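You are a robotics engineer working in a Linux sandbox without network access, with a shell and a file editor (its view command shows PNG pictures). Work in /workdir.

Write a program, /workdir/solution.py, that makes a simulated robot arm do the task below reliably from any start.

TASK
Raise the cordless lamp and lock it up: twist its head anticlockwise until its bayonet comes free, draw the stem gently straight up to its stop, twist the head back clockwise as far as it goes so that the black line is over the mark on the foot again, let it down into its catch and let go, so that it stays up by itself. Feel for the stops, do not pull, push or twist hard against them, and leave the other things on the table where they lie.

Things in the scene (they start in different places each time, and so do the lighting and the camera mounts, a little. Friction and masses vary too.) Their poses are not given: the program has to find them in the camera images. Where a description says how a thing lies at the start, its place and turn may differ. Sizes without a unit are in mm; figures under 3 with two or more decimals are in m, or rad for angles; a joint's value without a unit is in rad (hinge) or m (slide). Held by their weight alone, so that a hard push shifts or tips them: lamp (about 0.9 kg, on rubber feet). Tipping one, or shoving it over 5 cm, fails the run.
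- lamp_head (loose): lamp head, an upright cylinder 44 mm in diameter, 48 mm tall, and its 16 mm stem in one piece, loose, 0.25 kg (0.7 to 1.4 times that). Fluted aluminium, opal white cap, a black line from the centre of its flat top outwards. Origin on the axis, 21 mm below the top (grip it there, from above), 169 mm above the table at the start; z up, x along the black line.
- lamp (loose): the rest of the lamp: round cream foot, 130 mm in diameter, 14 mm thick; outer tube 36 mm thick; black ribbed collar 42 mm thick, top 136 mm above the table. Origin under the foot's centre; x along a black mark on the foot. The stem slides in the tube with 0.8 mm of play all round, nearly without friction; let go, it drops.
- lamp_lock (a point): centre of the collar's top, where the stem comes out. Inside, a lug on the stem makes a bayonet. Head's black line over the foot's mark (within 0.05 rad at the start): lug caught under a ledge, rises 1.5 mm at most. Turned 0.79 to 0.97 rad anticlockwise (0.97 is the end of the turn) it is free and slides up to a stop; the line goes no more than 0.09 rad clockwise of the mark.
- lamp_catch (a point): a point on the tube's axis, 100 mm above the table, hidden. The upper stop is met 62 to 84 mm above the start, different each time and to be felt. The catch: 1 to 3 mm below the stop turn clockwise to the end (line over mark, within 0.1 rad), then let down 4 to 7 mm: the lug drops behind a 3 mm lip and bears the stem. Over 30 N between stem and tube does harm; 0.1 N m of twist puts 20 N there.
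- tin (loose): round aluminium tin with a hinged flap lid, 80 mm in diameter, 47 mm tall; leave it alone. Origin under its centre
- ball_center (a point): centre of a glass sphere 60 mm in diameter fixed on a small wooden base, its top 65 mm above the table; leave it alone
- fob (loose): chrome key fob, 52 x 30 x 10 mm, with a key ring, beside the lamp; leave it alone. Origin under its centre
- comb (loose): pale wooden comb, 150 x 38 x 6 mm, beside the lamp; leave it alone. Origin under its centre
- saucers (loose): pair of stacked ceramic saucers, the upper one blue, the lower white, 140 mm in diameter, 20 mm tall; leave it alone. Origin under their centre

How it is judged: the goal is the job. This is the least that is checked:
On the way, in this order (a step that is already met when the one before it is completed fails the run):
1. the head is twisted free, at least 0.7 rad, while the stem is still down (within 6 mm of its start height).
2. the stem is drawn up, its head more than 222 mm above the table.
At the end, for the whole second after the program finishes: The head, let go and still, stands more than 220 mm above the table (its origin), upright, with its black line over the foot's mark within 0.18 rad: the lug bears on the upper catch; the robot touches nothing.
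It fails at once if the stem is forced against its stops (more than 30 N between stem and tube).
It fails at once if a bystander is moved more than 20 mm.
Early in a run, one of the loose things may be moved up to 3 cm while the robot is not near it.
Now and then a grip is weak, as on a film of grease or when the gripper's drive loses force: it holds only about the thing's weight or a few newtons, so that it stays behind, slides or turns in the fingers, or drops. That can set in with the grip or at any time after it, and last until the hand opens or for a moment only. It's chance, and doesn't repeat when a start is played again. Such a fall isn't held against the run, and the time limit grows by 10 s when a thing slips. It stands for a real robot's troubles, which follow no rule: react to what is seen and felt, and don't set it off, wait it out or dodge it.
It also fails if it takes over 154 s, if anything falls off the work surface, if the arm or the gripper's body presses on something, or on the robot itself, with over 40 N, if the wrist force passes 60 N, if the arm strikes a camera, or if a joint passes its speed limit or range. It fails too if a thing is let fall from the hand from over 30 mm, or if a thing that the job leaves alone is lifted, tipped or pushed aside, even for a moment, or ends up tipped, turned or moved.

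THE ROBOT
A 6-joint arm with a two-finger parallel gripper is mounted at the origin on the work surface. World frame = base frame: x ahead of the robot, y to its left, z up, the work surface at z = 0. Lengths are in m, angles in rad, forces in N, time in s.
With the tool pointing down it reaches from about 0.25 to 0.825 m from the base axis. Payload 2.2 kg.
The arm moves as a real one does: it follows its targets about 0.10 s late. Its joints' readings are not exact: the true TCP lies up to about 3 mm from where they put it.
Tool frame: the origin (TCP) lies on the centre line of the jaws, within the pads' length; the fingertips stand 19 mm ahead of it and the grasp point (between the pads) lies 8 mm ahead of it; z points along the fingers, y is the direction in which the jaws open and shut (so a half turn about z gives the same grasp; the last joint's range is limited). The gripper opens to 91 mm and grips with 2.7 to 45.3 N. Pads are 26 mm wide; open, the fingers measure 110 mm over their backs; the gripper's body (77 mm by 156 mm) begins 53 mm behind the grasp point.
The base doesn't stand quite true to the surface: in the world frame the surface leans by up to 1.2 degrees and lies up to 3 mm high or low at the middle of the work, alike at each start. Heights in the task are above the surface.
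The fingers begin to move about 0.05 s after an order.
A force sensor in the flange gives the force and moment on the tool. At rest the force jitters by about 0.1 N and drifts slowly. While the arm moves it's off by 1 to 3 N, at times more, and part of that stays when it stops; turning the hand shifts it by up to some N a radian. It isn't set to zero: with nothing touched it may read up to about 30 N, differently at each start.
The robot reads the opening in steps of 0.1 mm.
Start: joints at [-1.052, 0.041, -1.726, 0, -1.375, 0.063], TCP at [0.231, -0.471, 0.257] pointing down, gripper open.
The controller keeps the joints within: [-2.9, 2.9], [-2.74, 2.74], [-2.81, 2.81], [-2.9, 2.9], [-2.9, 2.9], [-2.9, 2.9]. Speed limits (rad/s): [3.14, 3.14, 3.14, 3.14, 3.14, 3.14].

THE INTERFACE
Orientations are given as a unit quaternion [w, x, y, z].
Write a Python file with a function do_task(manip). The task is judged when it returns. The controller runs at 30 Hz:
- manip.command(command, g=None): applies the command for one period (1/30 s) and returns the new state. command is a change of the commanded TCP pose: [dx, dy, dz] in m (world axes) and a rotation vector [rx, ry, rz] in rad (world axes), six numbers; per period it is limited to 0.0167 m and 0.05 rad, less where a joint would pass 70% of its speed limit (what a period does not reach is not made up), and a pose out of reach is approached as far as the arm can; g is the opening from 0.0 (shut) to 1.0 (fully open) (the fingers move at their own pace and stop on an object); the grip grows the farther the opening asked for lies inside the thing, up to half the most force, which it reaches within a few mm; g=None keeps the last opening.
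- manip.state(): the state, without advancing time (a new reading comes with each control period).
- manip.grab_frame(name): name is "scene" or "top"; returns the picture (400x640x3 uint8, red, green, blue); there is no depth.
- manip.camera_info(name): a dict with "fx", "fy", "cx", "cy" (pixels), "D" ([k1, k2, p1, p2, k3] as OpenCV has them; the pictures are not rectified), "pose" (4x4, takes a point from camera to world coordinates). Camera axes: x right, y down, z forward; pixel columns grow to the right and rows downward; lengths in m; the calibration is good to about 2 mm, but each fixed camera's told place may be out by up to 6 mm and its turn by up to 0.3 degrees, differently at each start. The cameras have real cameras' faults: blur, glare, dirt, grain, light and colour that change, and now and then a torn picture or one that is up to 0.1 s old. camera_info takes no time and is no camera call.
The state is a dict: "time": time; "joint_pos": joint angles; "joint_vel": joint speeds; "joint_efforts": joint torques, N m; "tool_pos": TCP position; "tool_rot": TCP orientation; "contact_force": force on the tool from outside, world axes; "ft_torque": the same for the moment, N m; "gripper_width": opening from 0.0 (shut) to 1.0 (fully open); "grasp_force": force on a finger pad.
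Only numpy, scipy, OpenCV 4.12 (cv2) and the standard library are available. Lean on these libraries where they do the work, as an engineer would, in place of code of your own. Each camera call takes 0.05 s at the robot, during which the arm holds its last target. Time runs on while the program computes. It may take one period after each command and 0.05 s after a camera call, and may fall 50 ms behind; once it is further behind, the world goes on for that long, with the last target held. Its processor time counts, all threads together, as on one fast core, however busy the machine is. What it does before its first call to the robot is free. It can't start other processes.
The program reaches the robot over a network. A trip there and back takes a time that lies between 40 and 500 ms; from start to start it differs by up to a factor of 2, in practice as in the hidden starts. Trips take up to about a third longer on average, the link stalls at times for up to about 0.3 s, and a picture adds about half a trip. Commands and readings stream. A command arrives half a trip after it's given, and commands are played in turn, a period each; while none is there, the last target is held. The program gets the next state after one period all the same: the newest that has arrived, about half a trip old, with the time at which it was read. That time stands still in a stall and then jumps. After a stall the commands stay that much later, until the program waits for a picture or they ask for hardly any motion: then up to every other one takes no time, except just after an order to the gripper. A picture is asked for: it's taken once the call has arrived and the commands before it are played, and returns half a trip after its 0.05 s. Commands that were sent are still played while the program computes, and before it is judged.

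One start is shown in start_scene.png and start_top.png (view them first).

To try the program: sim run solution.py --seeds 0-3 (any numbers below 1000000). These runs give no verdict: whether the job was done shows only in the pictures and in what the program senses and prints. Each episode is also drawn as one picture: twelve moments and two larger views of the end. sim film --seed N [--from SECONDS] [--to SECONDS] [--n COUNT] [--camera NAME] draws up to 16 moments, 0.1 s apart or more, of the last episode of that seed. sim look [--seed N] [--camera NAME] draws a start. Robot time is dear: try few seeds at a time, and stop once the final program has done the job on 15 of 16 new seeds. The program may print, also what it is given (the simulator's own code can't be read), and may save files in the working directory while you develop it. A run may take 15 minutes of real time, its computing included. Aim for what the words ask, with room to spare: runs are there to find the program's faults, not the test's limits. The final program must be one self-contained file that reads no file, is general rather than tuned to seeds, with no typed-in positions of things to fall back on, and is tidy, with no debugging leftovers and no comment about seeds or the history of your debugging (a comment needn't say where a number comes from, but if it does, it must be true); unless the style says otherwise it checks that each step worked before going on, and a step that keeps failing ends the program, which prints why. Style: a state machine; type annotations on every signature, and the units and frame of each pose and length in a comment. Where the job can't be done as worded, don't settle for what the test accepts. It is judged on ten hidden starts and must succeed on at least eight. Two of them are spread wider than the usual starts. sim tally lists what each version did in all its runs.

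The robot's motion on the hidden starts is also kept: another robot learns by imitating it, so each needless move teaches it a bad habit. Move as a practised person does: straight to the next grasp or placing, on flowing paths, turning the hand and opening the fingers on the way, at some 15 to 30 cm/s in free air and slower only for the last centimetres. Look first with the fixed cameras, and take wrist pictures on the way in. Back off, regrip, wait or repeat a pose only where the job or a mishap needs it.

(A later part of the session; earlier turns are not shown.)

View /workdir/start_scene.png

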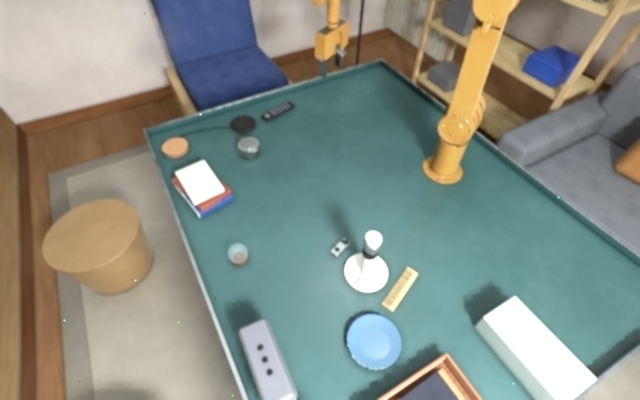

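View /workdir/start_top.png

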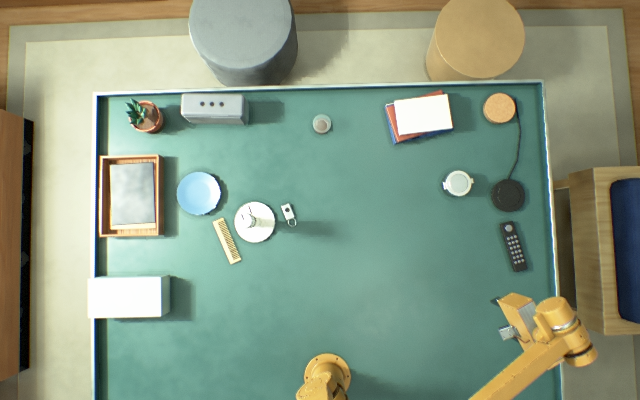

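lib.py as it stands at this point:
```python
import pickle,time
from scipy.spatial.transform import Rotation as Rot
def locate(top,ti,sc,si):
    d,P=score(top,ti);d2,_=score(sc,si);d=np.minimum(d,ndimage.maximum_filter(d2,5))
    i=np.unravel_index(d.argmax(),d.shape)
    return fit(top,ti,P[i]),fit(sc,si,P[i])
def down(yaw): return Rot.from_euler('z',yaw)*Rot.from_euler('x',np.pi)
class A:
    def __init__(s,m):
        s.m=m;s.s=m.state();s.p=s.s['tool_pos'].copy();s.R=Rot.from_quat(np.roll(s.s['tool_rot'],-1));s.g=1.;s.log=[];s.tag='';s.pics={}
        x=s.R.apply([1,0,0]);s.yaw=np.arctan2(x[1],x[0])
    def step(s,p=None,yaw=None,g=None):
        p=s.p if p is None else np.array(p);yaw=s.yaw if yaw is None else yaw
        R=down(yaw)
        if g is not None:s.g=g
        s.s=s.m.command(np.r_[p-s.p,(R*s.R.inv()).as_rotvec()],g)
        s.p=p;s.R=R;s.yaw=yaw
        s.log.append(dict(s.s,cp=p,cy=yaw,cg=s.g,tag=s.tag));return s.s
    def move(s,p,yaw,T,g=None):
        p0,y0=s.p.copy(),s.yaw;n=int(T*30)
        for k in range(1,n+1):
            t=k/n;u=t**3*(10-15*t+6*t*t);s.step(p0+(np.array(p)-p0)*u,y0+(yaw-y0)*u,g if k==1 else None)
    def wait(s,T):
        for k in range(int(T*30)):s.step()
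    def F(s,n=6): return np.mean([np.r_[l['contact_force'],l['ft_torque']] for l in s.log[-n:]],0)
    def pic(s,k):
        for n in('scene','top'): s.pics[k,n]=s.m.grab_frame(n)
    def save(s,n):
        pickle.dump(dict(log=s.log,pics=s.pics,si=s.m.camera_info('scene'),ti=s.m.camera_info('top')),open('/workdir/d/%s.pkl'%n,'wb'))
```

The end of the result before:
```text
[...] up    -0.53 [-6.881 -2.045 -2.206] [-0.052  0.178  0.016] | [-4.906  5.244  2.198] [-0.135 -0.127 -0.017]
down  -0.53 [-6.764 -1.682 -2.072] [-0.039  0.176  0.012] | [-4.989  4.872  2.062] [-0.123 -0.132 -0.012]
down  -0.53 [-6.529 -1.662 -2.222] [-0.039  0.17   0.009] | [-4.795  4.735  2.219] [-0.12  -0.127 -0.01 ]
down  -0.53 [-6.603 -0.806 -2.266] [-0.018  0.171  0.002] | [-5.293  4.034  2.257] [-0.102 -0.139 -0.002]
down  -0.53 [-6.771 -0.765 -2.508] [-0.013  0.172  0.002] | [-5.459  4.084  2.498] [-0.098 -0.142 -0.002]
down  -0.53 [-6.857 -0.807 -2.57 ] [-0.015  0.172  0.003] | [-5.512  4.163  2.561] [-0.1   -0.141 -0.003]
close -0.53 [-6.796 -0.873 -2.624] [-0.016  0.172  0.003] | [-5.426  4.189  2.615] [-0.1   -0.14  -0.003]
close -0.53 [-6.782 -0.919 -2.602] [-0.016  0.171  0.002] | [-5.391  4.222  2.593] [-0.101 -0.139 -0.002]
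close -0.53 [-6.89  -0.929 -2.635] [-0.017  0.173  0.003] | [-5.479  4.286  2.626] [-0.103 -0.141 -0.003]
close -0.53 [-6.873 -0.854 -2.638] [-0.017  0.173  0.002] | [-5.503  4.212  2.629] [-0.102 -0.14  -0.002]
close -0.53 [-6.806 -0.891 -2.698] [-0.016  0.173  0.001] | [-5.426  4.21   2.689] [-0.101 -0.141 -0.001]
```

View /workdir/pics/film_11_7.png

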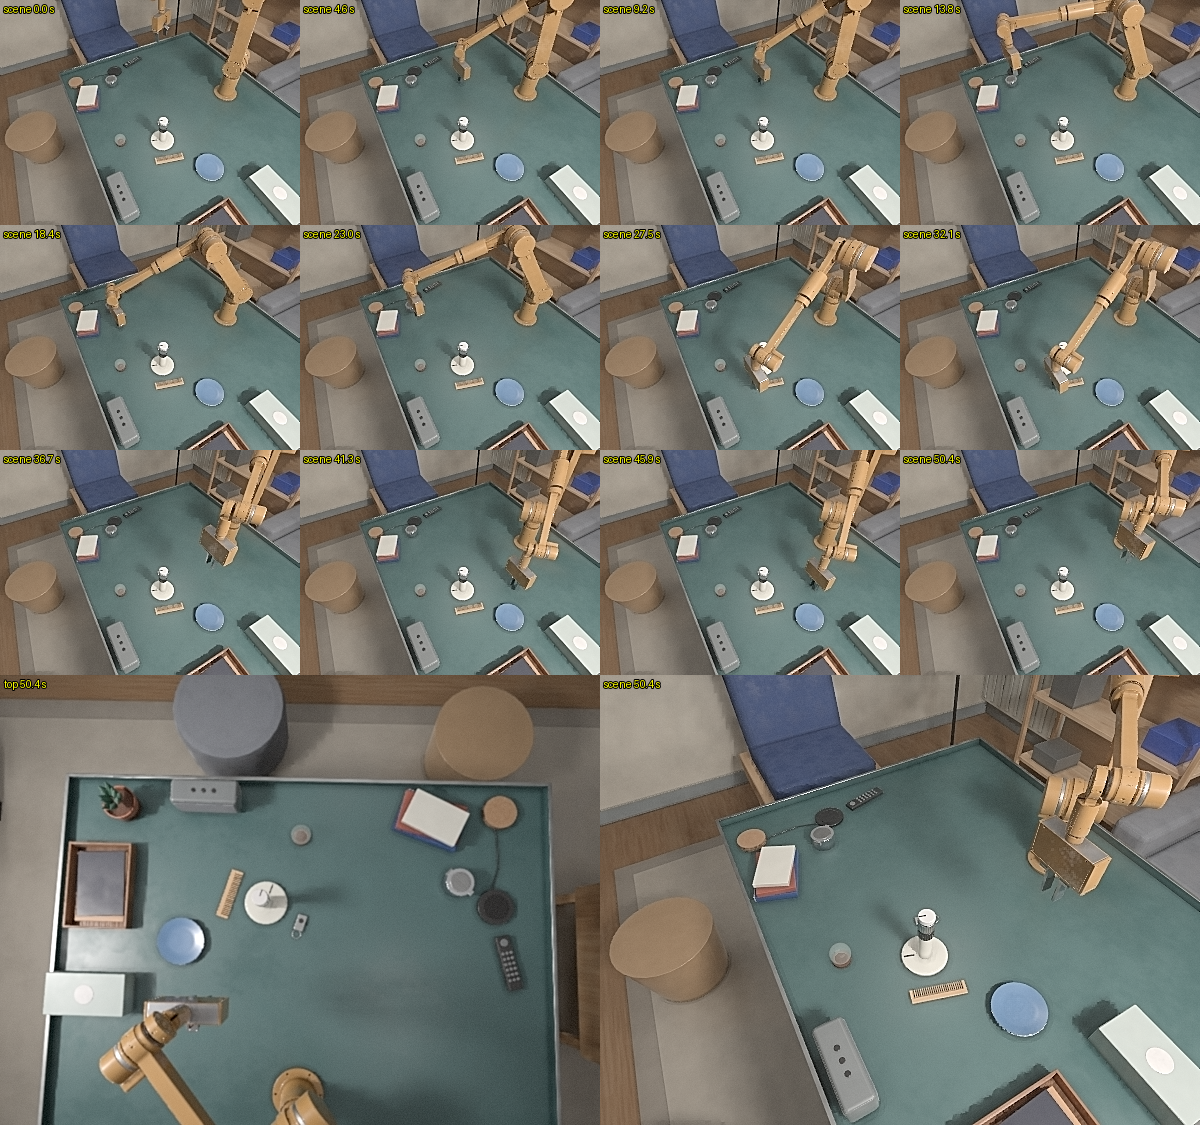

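```bash
cd /workdir; sed -i 's/def down(yaw): return /N=np.array([.00066,.01056,1]);N\/=np.linalg.norm(N);TILT=Rot.from_rotvec(np.cross([0,0,1],N))\ndef tz(c): return -.0012-.00066*(c[0]-.55)-.01056*c[1]\ndef down(yaw): return TILT*/' lib.py
cat > e3b.py <<'E'
def do_task(m):
    a=A(m);a.pic('0')
    t,s=locate(a.pics['0','top'],m.camera_info('top'),a.pics['0','scene'],m.camera_info('scene'));print(t,s)
    c=(t[0]+s[0])/2;y0=-.53
    c=c+np.array([.863,-.505])*-.0055
    o=np.r_[c,tz(c)]
    a.move(o+N*.235,y0,3,g=.75);a.wait(.5);a.pic('1')
    a.tag='down';a.move(o+N*.177,y0,1.2);a.wait(1.2)
    F0=a.F(10);a.tag='close';g=.75
    side=lambda n=3:(lambda M:np.array([-M[4],M[3],0])/.21)(a.F(n)-F0)
    while g>.47:
        g-=.005/.091/30;a.step(g=g)
        if np.linalg.norm(side())>.25 and a.s['grasp_force']>.02:break
    u=a.R.apply([0,1,0]);u*=np.sign(u@side());w=a.s['gripper_width']*.091;d=(w-.044)/2+.001;print('touch',w,u,d)
    a.tag='centre';a.move(a.p+u*d,y0,.6);a.wait(.6)
    def adm(dz=0,dy=0,g=None):
        f=side();n=np.linalg.norm(f);v=f/n*min(max(n-.4,0)*.0004,.002)
        a.step(a.p+v/30+N*dz/30,a.yaw+dy/30,g)
    a.tag='grip'
    while a.s['grasp_force']<2.5 and g>.4:
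        g-=(.004 if g*.091>.0455 else .0007)/.091/30;adm(g=g)
    for k in range(30):adm()
    a.tag='twist'
    while a.yaw<y0+.8:adm(dy=.25)
    a.tag='feel'
    while a.yaw<y0+1.1:adm(dy=.04)
    a.tag='hold'
    for k in range(45):adm()
    a.tag='back'
    for k in range(45):adm(dy=-.04)
    a.tag='firm'
    for k in range(45):g-=.0007/.091/30;adm(g=g)
    a.tag='lift';z0=a.p[2]
    while a.p[2]<z0+.055:adm(dz=.02)
    a.tag='feel';fz=a.F(20)[2]
    while a.p[2]<z0+.09 and a.F(2)[2]>fz-3:adm(dz=.003)
    a.tag='hold'
    for k in range(45):adm()
    a.tag='lower'
    for k in range(60):adm(dz=-.002)
    a.tag='hold'
    for k in range(30):adm()
    a.tag='lowerall'
    while a.p[2]>z0+.002:adm(dz=-.03)
    a.wait(1)
    a.save('e3')
E
(sed '/^if __name__/,$d' vis.py; cat lib.py e3b.py) > e3.py; sim run e3.py --seeds 4; python3 pl.py e3 8
```

View /workdir/pics/pl.png

```text
seed 4: ran (55.63 s, 0.06 s of it while the program computed)
  peaks (forces smoothed over 0.04 s; joint_speed as a share of its limit): {'wrist_N': 14.38, 'joint_speed': 0.29}
  printed:
    (array([0.69046014, 0.094925  ]), np.float64(-0.001084908248820104), np.float64(0.9583333333333334)) (array([0.6926031 , 0.09794662]), np.float64(-0.0006828945548236254), np.float64(0.875))
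    touch 0.04811081909767849 [ 0.50553022  0.86275721 -0.00944419] 0.003055409548839246
seed 4 drawn, picture: /workdir/pics/film_12_4.png
1 run
```

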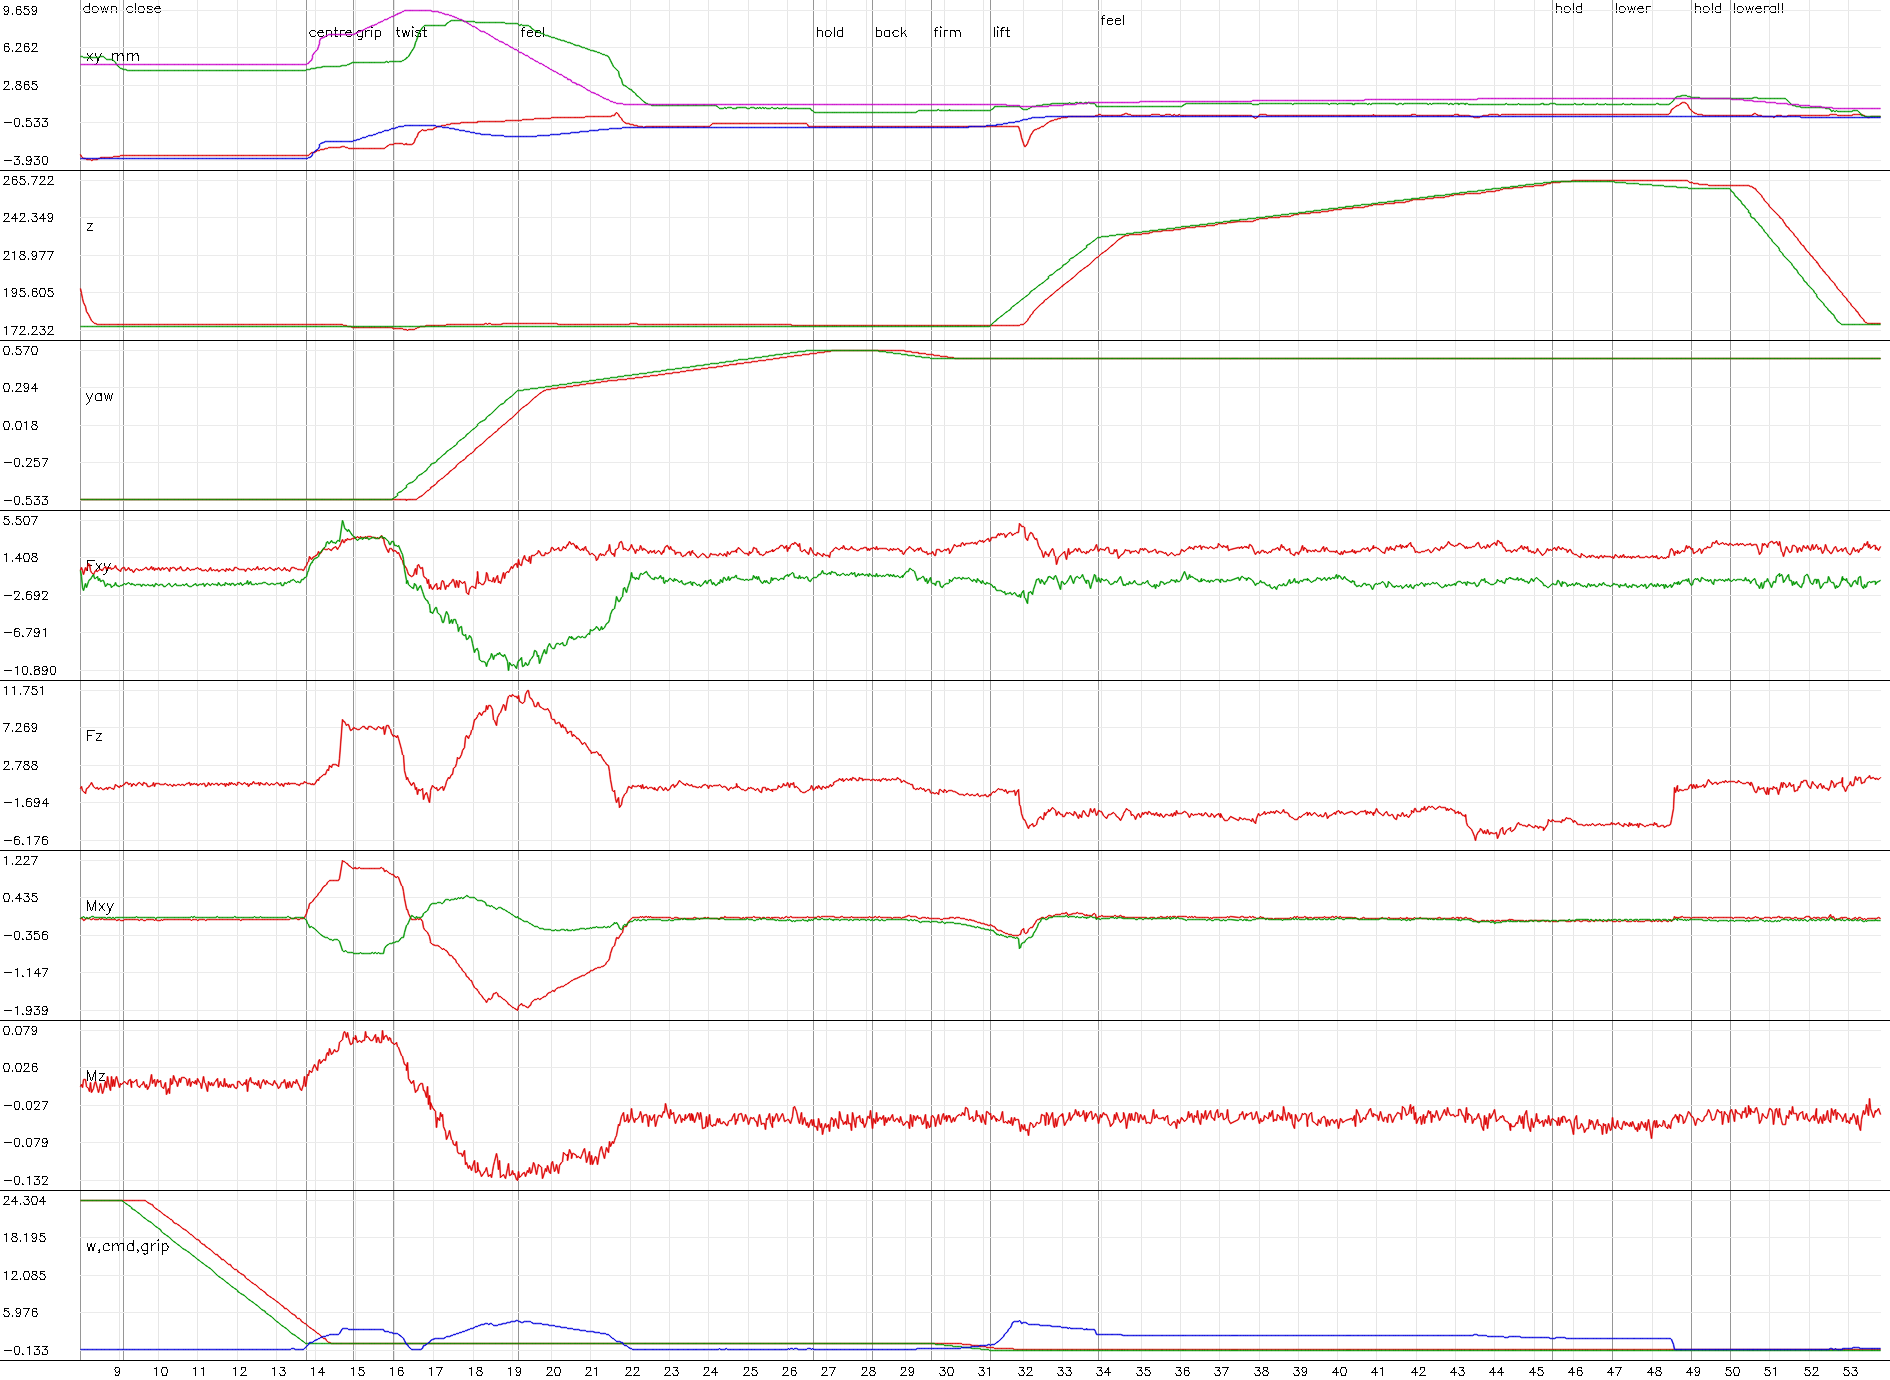

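```bash
cd /workdir; python3 -c "
import pickle,cv2,numpy as np
np.set_printoptions(precision=2,suppress=True,linewidth=220)
o=pickle.load(open('d/e3.pkl','rb'));L=o['log'];p0=L[200]['cp'];q0=L[200]['joint_pos'];print(p0,q0)
for l in L[::4]:
  t=l['time']
  if 12.9<t<23 or 29.5<t<35 or 42.5<t<44 or 46.5<t<50: print(l['tag'][:5].ljust(5),'%.2f'%t,(l['cp']-p0)*1e3,(l['tool_pos']-p0)*1e3,(l['joint_pos']-q0)[:5]*1e3,l['joint_efforts'],'%.2f %.2f %.2f'%(l['cg']*91,l['gripper_width']*91,l['grasp_force']))
"
```

```text
[0.69 0.1  0.17] [ 0.2   0.52 -1.31 -0.01 -1.31  0.73]
close 12.94 [0. 0. 0.] [ 0.26 -0.57  0.89] [0.01 0.   0.   0.   0.02] [ -3.22 -16.03   5.44  -1.68   1.37   0.21] 48.92 52.04 0.00
close 13.07 [0. 0. 0.] [ 0.25 -0.57  0.88] [ 0.  0. -0. -0.  0.] [ -3.23 -16.02   5.44  -1.69   1.37   0.2 ] 48.25 51.36 0.00
close 13.21 [0. 0. 0.] [ 0.25 -0.57  0.9 ] [ 0.01 -0.01 -0.   -0.    0.01] [ -3.23 -16.01   5.44  -1.68   1.38   0.2 ] 47.58 50.69 0.00
close 13.33 [0. 0. 0.] [ 0.25 -0.57  0.88] [ 0.   -0.   -0.01 -0.    0.01] [ -3.23 -16.03   5.44  -1.68   1.37   0.21] 46.92 50.14 0.00
close 13.47 [0. 0. 0.] [ 0.25 -0.57  0.88] [ 0.    0.01 -0.    0.    0.  ] [ -3.24 -16.02   5.45  -1.68   1.37   0.21] 46.25 49.47 0.02
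close 13.61 [0. 0. 0.] [ 0.25 -0.57  0.89] [ 0.01 -0.   -0.    0.    0.  ] [ -3.22 -16.02   5.43  -1.69   1.37   0.2 ] 45.58 48.79 0.03
close 13.73 [0. 0. 0.] [ 0.27 -0.55  0.9 ] [ 0.03 -0.    0.02  0.02  0.04] [ -3.23 -16.02   5.44  -1.7    1.38   0.2 ] 44.92 48.11 0.22
centr 13.84 [ 0.12  0.2  -0.  ] [ 0.3  -0.47  0.92] [ 0.09 -0.01  0.06  0.12  0.16] [ -3.23 -16.03   5.44  -1.68   1.38   0.2 ] 44.92 47.57 1.01
centr 13.96 [ 0.61  1.05 -0.01] [ 0.56 -0.38  0.92] [ 0.13 -0.01  0.06  0.15  1.13] [ -3.22 -16.02   5.44  -1.68   0.97   0.2 ] 44.92 47.03 1.35
centr 14.10 [ 1.22  2.08 -0.02] [ 0.73 -0.31  0.96] [ 0.16 -0.03  0.11  0.21  1.66] [ -3.23 -16.02   5.45  -1.68   0.78   0.21] 44.92 46.35 1.76
centr 14.28 [ 1.53  2.61 -0.03] [ 0.89 -0.23  1.02] [ 0.21 -0.08  0.18  0.25  2.17] [ -3.23 -16.03   5.45  -1.69   0.62   0.2 ] 44.92 45.40 2.19
centr 14.39 [ 1.54  2.64 -0.03] [ 0.96 -0.2   1.04] [ 0.23 -0.08  0.2   0.26  2.38] [ -3.16 -15.88   5.53  -1.68   0.55   0.21] 44.92 44.99 2.36
centr 14.54 [ 1.54  2.64 -0.03] [ 0.97 -0.2   1.05] [ 0.22 -0.1   0.22  0.27  2.4 ] [ -1.99 -12.55   7.38  -1.63   0.1    0.32] 44.92 44.99 2.39
centr 14.67 [ 1.54  2.64 -0.03] [ 1.07 -0.09  0.84] [0.32 0.41 0.49 0.34 2.54] [-0.15 -9.76 10.81 -1.56 -0.53  0.39] 44.92 44.99 3.39
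centr 14.79 [ 1.54  2.64 -0.03] [ 0.99 -0.11  0.1 ] [0.31 1.45 0.46 0.33 2.56] [ 0.94 -9.83 13.27 -1.57 -0.78  0.38] 44.92 44.99 3.38
centr 14.93 [ 1.54  2.64 -0.03] [ 0.86  0.14 -0.73] [0.72 2.64 0.45 0.29 2.56] [  0.45 -10.45  13.97  -1.57  -0.9    0.37] 44.92 44.99 3.14
grip  15.05 [ 1.69  2.86 -0.03] [ 0.86  0.14 -0.79] [0.71 2.74 0.47 0.29 2.56] [  0.42 -10.13  13.96  -1.56  -0.9    0.38] 44.92 44.99 3.19
grip  15.20 [ 1.84  3.08 -0.03] [ 0.86  0.14 -0.8 ] [0.72 2.75 0.47 0.29 2.57] [  0.4  -10.14  13.96  -1.56  -0.91   0.38] 44.92 44.99 3.19
grip  15.31 [ 2.    3.3  -0.03] [ 0.85  0.15 -0.81] [0.73 2.74 0.45 0.3  2.57] [  0.4  -10.14  13.95  -1.56  -0.91   0.37] 44.92 44.99 3.19
grip  15.47 [ 2.15  3.52 -0.03] [ 0.86  0.14 -0.79] [0.72 2.74 0.47 0.29 2.56] [  0.4  -10.16  13.96  -1.57  -0.92   0.37] 44.92 44.99 3.19
grip  15.60 [ 2.3   3.74 -0.03] [ 0.85  0.15 -0.8 ] [0.73 2.75 0.46 0.29 2.57] [ 0.72 -9.21 14.53 -1.56 -0.95  0.39] 44.92 44.99 3.19
grip  15.72 [ 2.45  3.96 -0.03] [ 0.85  0.14 -0.81] [0.73 2.75 0.46 0.29 2.57] [ 1.01 -8.18 15.21 -1.57 -1.01  0.45] 44.92 44.99 3.19
grip  15.88 [ 2.59  4.18 -0.03] [ 1.22  0.2  -0.93] [0.7  3.76 1.6  0.27 2.47] [  1.3  -10.43  14.42  -1.56  -1.08   0.38] 44.92 44.99 2.70
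twist 16.01 [ 2.72  4.41 -0.03] [ 1.31  0.2  -1.25] [0.68 4.49 1.97 0.26 2.42] [  1.71 -10.74  14.77  -1.56  -1.18   0.36] 44.92 44.99 2.58
twist 16.11 [ 2.84  4.62 -0.03] [ 1.36  0.2  -1.46] [0.68 4.93 2.17 0.24 2.41] [  1.84 -10.92  15.03  -1.56  -1.22   0.37] 44.92 44.99 2.47
twist 16.27 [ 2.95  4.81 -0.03] [ 1.26  0.46 -2.21] [1.12 6.14 2.35 0.13 2.28] [  2.27 -12.49  17.66  -1.5   -1.94   0.34] 44.92 44.99 1.36
twist 16.36 [ 3.    4.89 -0.03] [ 1.21  0.71 -2.42] [1.53 7.58 3.91 0.04 0.29] [  3.34 -14.48  18.69  -1.4   -1.71   0.33] 44.92 44.99 0.46
twist 16.53 [ 3.01  4.9  -0.03] [ 1.75  1.93 -1.59] [ 3.1   9.06  7.64  0.   -2.25] [  3.76 -15.42  19.54  -1.19  -1.48  -0.37] 44.92 44.86 0.01
twist 16.66 [ 3.01  4.9  -0.03] [ 2.43  3.02 -0.4 ] [ 4.45  9.11 10.09 -0.01 -2.88] [  3.78 -15.22  19.45  -1.04  -1.42  -0.35] 44.92 44.86 0.00
twist 16.81 [ 3.01  4.9  -0.03] [2.51 3.48 0.08] [ 5.11  9.13 11.07 -0.08 -3.81] [  4.64 -14.68  20.41  -0.82  -1.18  -0.36] 44.92 44.99 0.76
twist 16.92 [ 2.98  4.85 -0.03] [2.57 3.48 0.21] [ 5.12  9.34 11.6  -0.17 -4.31] [  5.2  -15.79  20.72  -0.65  -0.96  -0.37] 44.92 44.99 1.42
twist 17.07 [ 2.92  4.75 -0.03] [2.83 3.49 0.39] [ 5.08  9.66 12.4  -0.21 -4.5 ] [  5.89 -15.72  20.65  -0.37  -0.72  -0.38] 44.92 44.99 1.73
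twist 17.20 [ 2.85  4.63 -0.03] [2.95 3.51 0.56] [ 5.08  9.64 12.7  -0.22 -4.5 ] [  6.44 -16.05  20.56  -0.13  -0.52  -0.39] 44.92 44.99 1.78
twist 17.33 [ 2.78  4.5  -0.03] [3.02 3.67 0.7 ] [ 5.29  9.62 12.96 -0.26 -4.56] [  6.12 -16.39  20.34   0.14  -0.31  -0.4 ] 44.92 44.99 2.02
twist 17.48 [ 2.7   4.34 -0.03] [3.15 3.98 0.95] [ 5.71  9.57 13.39 -0.31 -4.58] [  6.38 -16.84  19.71   0.45  -0.06  -0.42] 44.92 44.99 2.27
twist 17.61 [ 2.61  4.16 -0.03] [3.18 3.94 1.01] [ 5.68  9.53 13.45 -0.39 -4.6 ] [  6.49 -17.57  19.11   0.77   0.22  -0.43] 44.92 44.99 2.56
twist 17.73 [ 2.51  3.94 -0.03] [3.2  3.91 1.08] [ 5.65  9.48 13.5  -0.45 -4.63] [  6.31 -18.13  18.73   0.8    0.28  -0.43] 44.92 44.99 2.86
twist 17.88 [ 2.41  3.69 -0.03] [3.23 3.86 1.13] [ 5.61  9.44 13.55 -0.53 -4.66] [  6.07 -18.76  18.32   0.81   0.32  -0.45] 44.92 44.99 3.19
twist 17.98 [ 2.32  3.44 -0.03] [3.26 3.83 1.18] [ 5.59  9.41 13.6  -0.59 -4.66] [  5.88 -19.28  17.97   0.84   0.37  -0.45] 44.92 44.99 3.44
twist 18.12 [ 2.25  3.19 -0.03] [3.29 3.8  1.25] [ 5.56  9.36 13.66 -0.66 -4.67] [  5.59 -20.01  17.48   0.85   0.41  -0.45] 44.92 44.99 3.75
twist 18.27 [ 2.18  2.93 -0.03] [3.33 3.75 1.31] [ 5.52  9.31 13.71 -0.76 -4.66] [  5.22 -20.89  16.9    0.87   0.47  -0.46] 44.92 44.99 4.08
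twist 18.40 [ 2.13  2.67 -0.03] [3.35 3.74 1.32] [ 5.5   9.32 13.73 -0.77 -4.61] [  4.82 -21.73  16.33   0.89   0.53  -0.46] 44.92 44.99 4.08
twist 18.52 [ 2.09  2.4  -0.03] [3.33 3.77 1.26] [ 5.53  9.36 13.68 -0.72 -4.58] [  4.44 -22.51  15.81   0.92   0.59  -0.45] 44.92 44.99 3.85
twist 18.66 [ 2.05  2.14 -0.03] [3.35 3.74 1.29] [ 5.5   9.34 13.71 -0.76 -4.58] [  4.02 -23.28  15.28   0.94   0.64  -0.44] 44.92 44.99 3.96
twist 18.79 [ 2.02  1.87 -0.03] [3.37 3.73 1.33] [ 5.49  9.31 13.74 -0.81 -4.58] [  3.59 -23.95  14.81   0.95   0.7   -0.45] 44.92 44.99 4.18
twist 18.93 [ 1.99  1.61 -0.03] [3.4  3.7  1.37] [ 5.46  9.28 13.78 -0.86 -4.55] [  3.13 -24.6   14.38   0.98   0.74  -0.45] 44.92 44.99 4.39
twist 19.06 [ 1.98  1.34 -0.03] [3.42 3.67 1.4 ] [ 5.43  9.27 13.81 -0.89 -4.53] [  2.71 -25.07  14.04   1.     0.78  -0.45] 44.92 44.99 4.57
feel  19.19 [ 1.98  1.08 -0.03] [3.46 3.54 1.4 ] [ 5.44  9.29 13.8  -1.43 -4.49] [  2.26 -25.56  13.71   1.28   0.82  -0.44] 44.92 44.99 4.47
feel  19.34 [ 1.98  0.81 -0.03] [3.49 3.53 1.43] [ 5.44  9.27 13.83 -1.48 -4.46] [  1.75 -26.08  13.37   1.27   0.86  -0.44] 44.92 44.99 4.51
feel  19.45 [ 2.    0.54 -0.03] [3.52 3.37 1.42] [ 5.2   9.29 13.83 -1.48 -4.43] [  2.37 -26.42  13.14   1.29   0.88  -0.45] 44.92 44.99 4.47
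feel  19.61 [ 2.02  0.28 -0.03] [3.58 2.99 1.4 ] [ 4.63  9.3  13.81 -1.42 -4.39] [  2.09 -26.84  12.85   1.32   0.91  -0.43] 44.92 44.99 4.20
feel  19.73 [ 2.05  0.01 -0.03] [3.62 2.79 1.39] [ 4.34  9.31 13.81 -1.41 -4.36] [  2.02 -27.1   12.67   1.34   0.92  -0.41] 44.92 44.99 4.12
feel  19.87 [ 2.08 -0.25 -0.03] [3.64 2.6  1.37] [ 4.05  9.32 13.78 -1.37 -4.34] [  1.86 -27.34  12.5    1.34   0.93  -0.41] 44.92 44.99 3.99
feel  20.01 [ 2.12 -0.52 -0.03] [3.65 2.44 1.34] [ 3.81  9.34 13.76 -1.35 -4.33] [  1.69 -27.52  12.37   1.34   0.95  -0.4 ] 44.92 44.99 3.85
feel  20.13 [ 2.17 -0.78 -0.03] [3.68 2.3  1.33] [ 3.6   9.36 13.76 -1.32 -4.32] [  1.52 -27.65  12.28   1.35   0.98  -0.39] 44.92 44.99 3.72
feel  20.27 [ 2.22 -1.04 -0.03] [3.69 2.14 1.3 ] [ 3.35  9.38 13.73 -1.29 -4.3 ] [  1.36 -27.73  12.22   1.35   0.98  -0.39] 44.92 44.99 3.57
feel  20.40 [ 2.26 -1.3  -0.03] [3.7  1.99 1.27] [ 3.12  9.4  13.71 -1.26 -4.32] [  1.2  -27.76  12.21   1.36   0.98  -0.39] 44.92 44.99 3.44
feel  20.52 [ 2.32 -1.56 -0.03] [3.71 1.84 1.25] [ 2.91  9.41 13.68 -1.24 -4.31] [  1.07 -27.76  12.21   1.36   0.98  -0.39] 44.92 44.99 3.33
feel  20.64 [ 2.37 -1.83 -0.03] [3.72 1.7  1.22] [ 2.69  9.44 13.66 -1.2  -4.31] [  0.92 -27.73  12.22   1.36   0.98  -0.39] 44.92 44.99 3.20
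feel  20.81 [ 2.42 -2.09 -0.03] [3.74 1.5  1.2 ] [ 2.4   9.45 13.64 -1.16 -4.3 ] [  0.73 -27.68  12.25   1.36   0.98  -0.38] 44.92 44.99 3.03
feel  20.93 [ 2.47 -2.35 -0.03] [3.75 1.35 1.17] [ 2.17  9.48 13.61 -1.14 -4.29] [  0.58 -27.63  12.29   1.37   0.97  -0.39] 44.92 44.99 2.91
feel  21.05 [ 2.53 -2.61 -0.03] [3.76 1.22 1.15] [ 1.97  9.49 13.6  -1.11 -4.29] [  0.44 -27.58  12.33   1.37   0.98  -0.37] 44.92 44.99 2.80
feel  21.21 [ 2.57 -2.85 -0.03] [3.78 1.03 1.13] [ 1.68  9.5  13.58 -1.07 -4.29] [  0.25 -27.47  12.4    1.38   0.98  -0.37] 44.92 44.99 2.65
feel  21.33 [ 2.62 -3.09 -0.03] [3.79 0.87 1.09] [ 1.45  9.53 13.55 -1.05 -4.28] [  0.11 -27.38  12.46   1.38   0.96  -0.37] 44.92 44.99 2.53
feel  21.48 [ 2.66 -3.3  -0.03] [3.82 0.53 1.04] [ 0.94  9.56 13.5  -0.97 -4.27] [ -0.58 -30.51  10.22   1.74   1.28  -0.37] 44.92 44.99 2.22
feel  21.60 [ 2.7  -3.47 -0.03] [ 3.9  -0.32  0.87] [-0.68  9.65 13.38  0.05 -4.12] [ -1.08 -35.3    6.53   1.74   1.61  -0.36] 44.92 44.99 1.60
feel  21.73 [ 2.73 -3.58 -0.03] [ 3.76 -1.11  0.8 ] [-2.47  8.17 11.32  1.88 -2.24] [ -1.55 -34.68   6.99   1.42   1.25  -0.34] 44.92 44.99 1.26
feel  21.87 [ 2.77 -3.64 -0.03] [ 3.28 -1.97  0.96] [-3.71  6.47  9.32  2.27 -1.85] [ -2.43 -33.57   6.47   1.18   1.22  -0.32] 44.92 44.99 0.62
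feel  22.00 [ 2.79 -3.66 -0.03] [ 3.08 -2.26  1.4 ] [-4.34  5.29  8.62  2.97 -1.89] [ -3.06 -32.77   6.09   0.92   1.27  -0.31] 44.92 44.86 0.14
feel  22.13 [ 2.79 -3.66 -0.03] [ 2.96 -2.67  1.4 ] [-4.88  4.93  8.14  2.98 -1.91] [ -3.27 -32.6    6.01   0.71   1.31  -0.32] 44.92 44.86 0.00
feel  22.26 [ 2.79 -3.66 -0.03] [ 2.86 -3.15  1.21] [-5.54  4.93  7.74  2.99 -1.92] [ -3.2  -32.13   6.06   0.54   1.36  -0.32] 44.92 44.86 0.00
feel  22.41 [ 2.79 -3.66 -0.03] [ 2.84 -3.54  1.11] [-6.07  4.93  7.55  2.99 -1.91] [ -3.19 -31.46   6.07   0.32   1.41  -0.32] 44.92 44.86 0.00
feel  22.52 [ 2.79 -3.66 -0.03] [ 2.85 -3.68  1.1 ] [-6.27  4.93  7.54  2.98 -1.91] [ -3.19 -30.86   6.09   0.16   1.44  -0.31] 44.92 44.86 0.00
feel  22.65 [ 2.79 -3.66 -0.03] [ 2.87 -3.75  1.11] [-6.39  4.93  7.54  2.99 -1.91] [ -3.21 -30.2    6.11  -0.03   1.47  -0.32] 44.92 44.86 0.00
feel  22.81 [ 2.79 -3.66 -0.03] [ 2.87 -3.76  1.11] [-6.4   4.92  7.53  2.99 -1.91] [ -3.22 -29.43   6.12  -0.25   1.51  -0.32] 44.92 44.86 0.00
feel  22.91 [ 2.79 -3.66 -0.03] [ 2.87 -3.76  1.1 ] [-6.4   4.93  7.53  2.98 -1.91] [ -3.22 -28.93   6.15  -0.4    1.54  -0.31] 44.92 44.86 0.00
back  29.61 [ 2.79 -3.66 -0.03] [ 2.85 -4.17  0.51] [-6.89  5.79  7.54  2.79 -1.97] [  2.19 -24.97   8.87   0.65  -0.75   0.32] 44.92 44.86 0.11
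firm  29.74 [ 2.79 -3.66 -0.03] [ 2.86 -4.16  0.52] [-6.89  5.8   7.56  2.8  -1.97] [  2.45 -25.37   8.93   0.54  -0.72   0.32] 44.85 44.86 0.12
firm  29.87 [ 2.8  -3.66 -0.03] [ 2.85 -4.17  0.52] [-6.9   5.8   7.56  2.8  -1.98] [  2.71 -25.74   8.98   0.44  -0.69   0.33] 44.75 44.86 0.12
firm  30.01 [ 2.8  -3.66 -0.03] [ 2.85 -4.16  0.51] [-6.88  5.8   7.55  2.8  -1.96] [  2.99 -26.16   9.03   0.33  -0.66   0.32] 44.66 44.86 0.12
firm  30.12 [ 2.8  -3.65 -0.03] [ 2.85 -4.16  0.51] [-6.88  5.8   7.54  2.8  -1.97] [  3.22 -26.48   9.07   0.24  -0.63   0.33] 44.57 44.86 0.13
firm  30.23 [ 2.81 -3.65 -0.03] [ 2.85 -4.17  0.5 ] [-6.89  5.8   7.54  2.8  -1.97] [  3.45 -26.83   9.1    0.14  -0.6    0.32] 44.47 44.86 0.12
firm  30.40 [ 2.81 -3.65 -0.03] [ 2.86 -4.16  0.51] [-6.88  5.8   7.55  2.79 -1.95] [  3.79 -27.34   9.16   0.    -0.56   0.32] 44.38 44.86 0.19
firm  30.53 [ 2.83 -3.65 -0.03] [ 2.87 -4.18  0.52] [-6.9   5.8   7.56  2.78 -1.94] [  4.08 -27.73   9.22  -0.09  -0.53   0.32] 44.29 44.72 0.27
firm  30.62 [ 2.84 -3.65 -0.03] [ 2.87 -4.19  0.51] [-6.91  5.8   7.56  2.77 -1.95] [  4.27 -28.01   9.26  -0.17  -0.5    0.32] 44.19 44.72 0.33
firm  30.81 [ 2.86 -3.65 -0.03] [ 2.87 -4.2   0.52] [-6.92  5.8   7.56  2.74 -1.94] [  4.67 -28.49   9.36  -0.31  -0.48   0.3 ] 44.10 44.59 0.47
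firm  30.94 [ 2.89 -3.65 -0.03] [ 2.88 -4.21  0.52] [-6.93  5.8   7.56  2.73 -1.92] [  4.98 -28.82   9.44  -0.4   -0.46   0.31] 44.01 44.45 0.59
firm  31.07 [ 2.93 -3.67 -0.03] [ 2.88 -4.22  0.52] [-6.95  5.8   7.56  2.71 -1.92] [  5.27 -29.09   9.55  -0.49  -0.45   0.3 ] 43.91 44.32 0.67
lift  31.20 [ 2.97 -3.67  1.3 ] [ 2.88 -4.14  0.53] [-6.81  5.8   7.57  2.69 -1.9 ] [  4.83 -29.31   9.7   -0.59  -0.43   0.32] 43.87 44.32 0.75
lift  31.32 [ 3.03 -3.67  3.97] [ 2.86 -3.81  0.56] [-6.33  5.79  7.61  2.65 -1.87] [  4.8  -29.42   9.88  -0.65  -0.44   0.31] 43.87 44.18 1.12
lift  31.48 [ 3.1  -3.68  6.64] [ 2.86 -3.82  0.55] [-6.34  5.79  7.6   2.63 -1.85] [  4.79 -29.44  10.19  -0.75  -0.44   0.3 ] 43.87 44.18 1.92
lift  31.59 [ 3.18 -3.71  9.3 ] [ 2.86 -3.82  0.56] [-6.34  5.79  7.6   2.63 -1.85] [  4.68 -29.34  10.49  -0.82  -0.47   0.29] 43.87 44.05 2.88
lift  31.73 [ 3.26 -3.74 11.97] [ 2.87 -3.83  0.56] [-6.35  5.78  7.61  2.61 -1.83] [  4.54 -29.39  11.11  -0.89  -0.55   0.27] 43.87 44.05 4.29
lift  31.88 [ 3.36 -3.78 14.64] [ 2.87 -3.84  0.55] [-6.36  5.79  7.6   2.61 -1.84] [  4.43 -34.18  15.68  -0.96  -2.29   0.25] 43.87 43.91 4.56
lift  32.01 [ 3.47 -3.82 17.3 ] [ 1.3  -4.09  1.14] [-6.32  4.85  7.47  2.71 -7.55] [  4.28 -35.6   21.83  -1.03  -2.21   0.22] 43.87 43.91 4.32
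lift  32.14 [ 3.59 -3.85 19.97] [ 1.6  -4.03  4.7 ] [ -6.32   3.01  12.     2.72 -13.52] [  4.06 -35.59  20.74  -1.1   -2.1    0.16] 43.87 43.91 4.08
lift  32.27 [ 3.68 -3.87 22.64] [ 2.5  -3.85  8.92] [ -6.31   0.81  17.37   2.74 -18.58] [  3.82 -35.18  20.63  -1.19  -1.98   0.1 ] 43.87 43.91 3.98
lift  32.40 [ 3.73 -3.86 25.3 ] [ 2.72 -3.76 12.43] [ -6.27  -1.15  21.65   2.82 -24.33] [  3.47 -34.8   20.94  -1.27  -1.59   0.03] 43.87 43.91 3.94
lift  32.54 [ 3.74 -3.83 27.97] [ 3.01 -3.69 15.67] [ -6.25  -2.85  25.72   2.84 -29.43] [  3.02 -34.62  21.04  -1.39  -1.47  -0.06] 43.87 43.91 3.92
lift  32.64 [ 3.74 -3.8  30.64] [ 3.24 -3.63 17.76] [ -6.23  -3.82  28.54   2.86 -32.78] [  2.66 -34.71  21.09  -1.45  -1.46  -0.14] 43.87 43.91 3.83
lift  32.80 [ 3.75 -3.77 33.3 ] [ 3.48 -3.58 20.95] [ -6.23  -5.26  32.86   2.87 -38.26] [  2.09 -34.82  21.16  -1.59  -1.44  -0.27] 43.87 43.91 3.70
lift  32.94 [ 3.75 -3.74 35.97] [ 3.63 -3.54 23.81] [ -6.22  -6.64  36.62   2.88 -43.24] [  1.58 -34.82  21.2   -1.69  -1.42  -0.33] 43.87 43.91 3.62
lift  33.04 [ 3.75 -3.7  38.64] [ 3.7  -3.53 25.81] [ -6.22  -7.64  39.2    2.89 -46.74] [  1.25 -34.85  21.23  -1.76  -1.42  -0.32] 43.87 43.91 3.58
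lift  33.17 [ 3.74 -3.66 41.3 ] [ 3.76 -3.52 28.52] [ -6.22  -9.09  42.54   2.88 -51.39] [  0.83 -34.78  21.21  -1.87  -1.44  -0.32] 43.87 43.91 3.46
lift  33.33 [ 3.74 -3.62 43.97] [ 3.78 -3.53 31.54] [ -6.22 -10.72  46.27   2.88 -56.69] [  0.39 -34.76  21.24  -1.97  -1.43  -0.31] 43.87 43.91 3.42
lift  33.48 [ 3.74 -3.58 46.64] [ 3.78 -3.52 34.53] [ -6.22 -12.28  50.02   2.89 -62.02] [ -0.03 -34.76  21.29  -2.09  -1.42  -0.31] 43.87 43.91 3.39
lift  33.60 [ 3.74 -3.54 49.3 ] [ 3.81 -3.52 37.05] [ -6.22 -13.56  53.2    2.88 -66.4 ] [ -0.34 -34.7   21.24  -2.18  -1.43  -0.32] 43.87 43.91 3.29
lift  33.73 [ 3.75 -3.51 51.97] [ 3.81 -3.53 39.56] [ -6.22 -14.82  56.42   2.87 -70.89] [ -0.61 -34.68  21.28  -2.25  -1.42  -0.32] 43.87 43.91 3.26
lift  33.88 [ 3.75 -3.48 54.63] [ 3.89 -3.81 42.59] [ -6.25 -16.28  60.29   1.89 -76.18] [ -0.9  -34.65  21.26  -1.79  -1.46  -0.32] 43.87 43.91 2.44
feel  34.00 [ 3.75 -3.47 55.6 ] [ 3.92 -3.86 45.14] [ -6.24 -17.49  63.61   1.67 -80.66] [ -1.1  -34.58  21.24  -1.68  -1.45  -0.33] 43.87 43.91 2.40
feel  34.11 [ 3.75 -3.46 56.  ] [ 3.91 -3.86 47.29] [ -6.23 -18.49  66.46   1.66 -84.56] [ -1.24 -34.59  21.27  -1.54  -1.45  -0.33] 43.87 43.91 2.39
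feel  34.23 [ 3.75 -3.46 56.4 ] [ 3.91 -3.87 49.61] [ -6.24 -19.54  69.57   1.68 -88.77] [ -1.38 -34.6   21.29  -1.39  -1.46  -0.32] 43.87 43.91 2.37
feel  34.38 [ 3.75 -3.45 56.8 ] [ 3.91 -3.87 52.6 ] [ -6.23 -20.86  73.63   1.67 -94.16] [ -1.54 -34.58  21.29  -1.2   -1.46  -0.33] 43.87 43.91 2.32
feel  34.54 [ 3.75 -3.45 57.2 ] [ 3.98 -3.87 55.86] [ -6.25 -22.26  78.09   1.66 -99.8 ] [ -1.69 -34.05  20.83  -0.98  -1.43  -0.33] 43.87 43.91 2.19
feel  34.67 [ 3.75 -3.44 57.6 ] [ 4.   -3.86 56.78] [  -6.24  -22.68   79.32    1.66 -101.32] [ -1.82 -34.25  21.07  -0.8   -1.44  -0.33] 43.87 43.91 2.19
feel  34.79 [ 3.75 -3.44 58.  ] [ 3.9  -3.88 56.92] [  -6.24  -22.68   79.59    1.66 -102.05] [ -1.94 -34.61  21.24  -0.65  -1.45  -0.33] 43.87 43.91 2.23
feel  34.94 [ 3.75 -3.44 58.4 ] [ 3.9  -3.88 57.25] [  -6.24  -22.69   80.22    1.66 -102.84] [ -2.05 -35.2   21.18  -0.44  -1.44  -0.34] 43.87 43.91 2.23
feel  42.67 [ 3.76 -3.19 81.6 ] [ 3.92 -3.61 80.35] [  -6.24  -30.92  114.15    2.66 -145.04] [ -2.45 -35.58  21.29  -0.63  -1.45   0.03] 43.87 43.91 2.24
feel  42.77 [ 3.77 -3.19 82.  ] [ 3.91 -3.61 80.58] [  -6.23  -30.92  114.6     2.66 -145.59] [ -2.38 -36.11  21.28  -0.65  -1.44   0.01] 43.87 43.91 2.24
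feel  42.94 [ 3.77 -3.18 82.4 ] [ 3.92 -3.62 81.56] [  -6.25  -31.74  115.38    2.66 -146.51] [ -2.25 -34.03  21.22  -0.67  -1.44   0.  ] 43.87 43.91 2.24
feel  43.07 [ 3.77 -3.18 82.8 ] [ 3.93 -3.61 81.98] [  -6.24  -31.9   115.99    2.66 -147.2 ] [ -2.15 -34.2   21.27  -0.7   -1.44  -0.02] 43.87 43.91 2.24
feel  43.21 [ 3.77 -3.17 83.2 ] [ 3.91 -3.62 82.29] [  -6.24  -31.91  116.58    2.66 -147.99] [ -2.03 -34.13  21.29  -0.72  -1.44  -0.04] 43.87 43.91 2.24
feel  43.32 [ 3.77 -3.17 83.6 ] [ 3.89 -3.61 82.48] [  -6.24  -31.88  117.      2.67 -148.53] [ -1.93 -34.2   21.61  -0.73  -1.46  -0.04] 43.87 43.91 2.25
feel  43.48 [ 3.77 -3.17 84.  ] [ 3.74 -3.66 82.55] [  -6.25  -31.83  117.2     2.66 -149.33] [ -1.78 -34.56  22.41  -0.77  -1.5   -0.07] 43.87 43.91 2.32
feel  43.61 [ 3.77 -3.16 84.4 ] [ 3.74 -3.66 82.87] [  -6.25  -31.83  117.81    2.65 -150.08] [ -1.65 -35.05  22.48  -0.78  -1.51  -0.07] 43.87 43.91 2.28
feel  43.73 [ 3.77 -3.16 84.8 ] [ 3.88 -3.64 83.41] [  -6.26  -31.83  118.87    2.65 -150.82] [ -1.53 -35.63  22.24  -0.8   -1.5   -0.09] 43.87 43.91 2.17
feel  43.86 [ 3.77 -3.15 85.2 ] [ 3.93 -3.62 83.81] [  -6.25  -31.84  119.62    2.64 -151.54] [ -1.38 -36.33  22.22  -0.81  -1.51  -0.11] 43.87 43.91 2.14
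hold  46.52 [ 3.78 -3.11 90.  ] [ 3.96 -3.63 90.82] [  -6.26  -34.02  130.28    2.64 -163.96] [  2.08 -34.89  21.75  -1.15  -1.49  -0.32] 43.87 43.91 1.80
hold  46.67 [ 3.78 -3.11 90.  ] [ 3.97 -3.62 90.82] [  -6.26  -34.03  130.28    2.64 -163.96] [  2.28 -34.92  21.7   -1.17  -1.48  -0.32] 43.87 43.91 1.80
hold  46.79 [ 3.78 -3.11 90.  ] [ 3.96 -3.62 90.82] [  -6.25  -34.03  130.27    2.65 -163.96] [  2.46 -34.96  21.69  -1.18  -1.48  -0.32] 43.87 43.91 1.80
hold  46.94 [ 3.78 -3.11 90.  ] [ 3.96 -3.62 90.81] [  -6.25  -34.02  130.27    2.65 -163.95] [  2.67 -35.01  21.64  -1.2   -1.48  -0.31] 43.87 43.91 1.80
lower 47.07 [ 3.78 -3.11 89.8 ] [ 3.96 -3.62 90.82] [  -6.26  -34.02  130.28    2.64 -163.96] [  2.85 -35.03  21.62  -1.22  -1.49  -0.32] 43.87 43.91 1.80
lower 47.21 [ 3.78 -3.11 89.53] [ 3.96 -3.62 90.82] [  -6.26  -34.02  130.27    2.65 -163.95] [  3.06 -35.08  21.59  -1.23  -1.48  -0.32] 43.87 43.91 1.80
lower 47.33 [ 3.78 -3.11 89.27] [ 3.96 -3.62 90.82] [  -6.26  -34.02  130.28    2.65 -163.96] [  3.24 -35.1   21.56  -1.25  -1.49  -0.32] 43.87 43.91 1.80
lower 47.46 [ 3.78 -3.12 89.  ] [ 3.97 -3.62 90.83] [  -6.25  -34.04  130.28    2.64 -163.95] [  3.42 -35.14  21.53  -1.26  -1.49  -0.31] 43.87 43.91 1.80
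lower 47.60 [ 3.78 -3.12 88.73] [ 3.96 -3.62 90.82] [  -6.25  -34.03  130.28    2.65 -163.96] [  3.63 -35.1   21.3   -1.28  -1.44  -0.31] 43.87 43.91 1.80
lower 47.73 [ 3.78 -3.12 88.47] [ 3.96 -3.62 90.82] [  -6.25  -34.02  130.28    2.65 -163.96] [  3.75 -34.92  20.66  -1.29  -1.22  -0.3 ] 43.87 43.91 1.80
lower 47.86 [ 3.78 -3.12 88.2 ] [ 3.96 -3.62 90.82] [  -6.25  -34.03  130.28    2.66 -163.96] [  3.94 -34.69  19.8   -1.31  -0.9   -0.28] 43.87 43.91 1.80
lower 48.01 [ 3.78 -3.13 87.93] [ 3.96 -3.62 90.83] [  -6.25  -34.04  130.28    2.64 -163.96] [  4.15 -34.3   18.47  -1.32  -0.39  -0.25] 43.87 43.91 1.80
lower 48.12 [ 3.78 -3.13 87.67] [ 3.96 -3.62 90.82] [  -6.24  -34.03  130.27    2.64 -163.96] [  4.3  -33.96  17.31  -1.34   0.07  -0.23] 43.87 43.91 1.80
lower 48.27 [ 3.78 -3.13 87.4 ] [ 3.96 -3.63 90.82] [  -6.26  -34.04  130.27    2.65 -163.96] [  4.49 -33.33  15.26  -1.35   0.85  -0.2 ] 43.87 43.91 1.80
lower 48.40 [ 3.78 -3.14 87.13] [ 3.96 -3.63 90.83] [  -6.26  -34.03  130.27    2.64 -163.96] [  4.65 -32.74  13.35  -1.37   1.6   -0.17] 43.87 43.91 1.80
lower 48.53 [ 3.78 -3.14 86.87] [ 4.51 -3.31 90.89] [  -5.96  -34.07  130.34    2.64 -161.95] [  3.77 -32.02  11.07  -1.39   1.45  -0.15] 43.87 43.91 0.81
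lower 48.66 [ 3.78 -3.14 86.6 ] [ 4.79 -2.92 90.99] [  -5.49  -34.15  130.44    2.63 -160.88] [  3.61 -31.13   8.59  -1.4    1.44  -0.12] 43.87 43.91 0.00
lower 48.79 [ 3.78 -3.14 86.33] [ 5.04 -2.87 91.01] [  -5.48  -34.16  130.45    2.63 -159.99] [  3.41 -30.09   5.7   -1.42   1.44  -0.1 ] 43.87 43.91 0.00
lower 48.92 [ 3.78 -3.15 86.07] [ 4.7  -2.94 90.2 ] [  -5.48  -34.17  128.88    2.62 -159.38] [  3.11 -29.04   6.38  -1.42   1.45  -0.06] 43.87 43.91 0.00
hold  49.06 [ 3.78 -3.15 86.  ] [ 4.15 -3.04 89.05] [  -5.48  -34.16  126.65    2.63 -158.73] [  2.76 -27.74   6.46  -1.43   1.44  -0.04] 43.87 43.91 0.00
hold  49.20 [ 3.78 -3.15 86.  ] [ 3.98 -3.07 88.51] [  -5.48  -34.15  125.61    2.62 -158.13] [  2.42 -26.35   6.4   -1.45   1.44  -0.01] 43.87 43.91 0.00
hold  49.34 [ 3.78 -3.15 86.  ] [ 3.91 -3.09 88.15] [  -5.48  -34.15  124.93    2.62 -157.57] [  2.07 -24.83   6.36  -1.47   1.44   0.02] 43.87 43.91 0.00
hold  49.48 [ 3.78 -3.15 86.  ] [ 3.88 -3.1  87.84] [  -5.49  -34.15  124.32    2.62 -156.98] [  1.74 -23.29   6.4   -1.48   1.44   0.05] 43.87 43.91 0.00
hold  49.60 [ 3.78 -3.15 86.  ] [ 3.85 -3.1  87.65] [  -5.48  -34.15  123.95    2.62 -156.62] [  1.43 -21.89   6.44  -1.5    1.44   0.07] 43.87 43.91 0.00
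hold  49.73 [ 3.78 -3.15 86.  ] [ 3.85 -3.1  87.63] [  -5.49  -34.16  123.9     2.62 -156.57] [  1.1  -20.43   6.4   -1.49   1.43   0.09] 43.87 43.91 0.00
hold  49.88 [ 3.78 -3.15 86.  ] [ 3.85 -3.1  87.62] [  -5.48  -34.15  123.9     2.62 -156.56] [  0.75 -18.86   6.4   -1.52   1.43   0.14] 43.87 43.91 0.00
lower 49.99 [ 3.78 -3.16 85.  ] [ 3.86 -3.09 87.64] [  -5.48  -34.16  123.91    2.63 -156.56] [  0.46 -17.57   6.41  -1.53   1.44   0.15] 43.87 43.91 0.00
```

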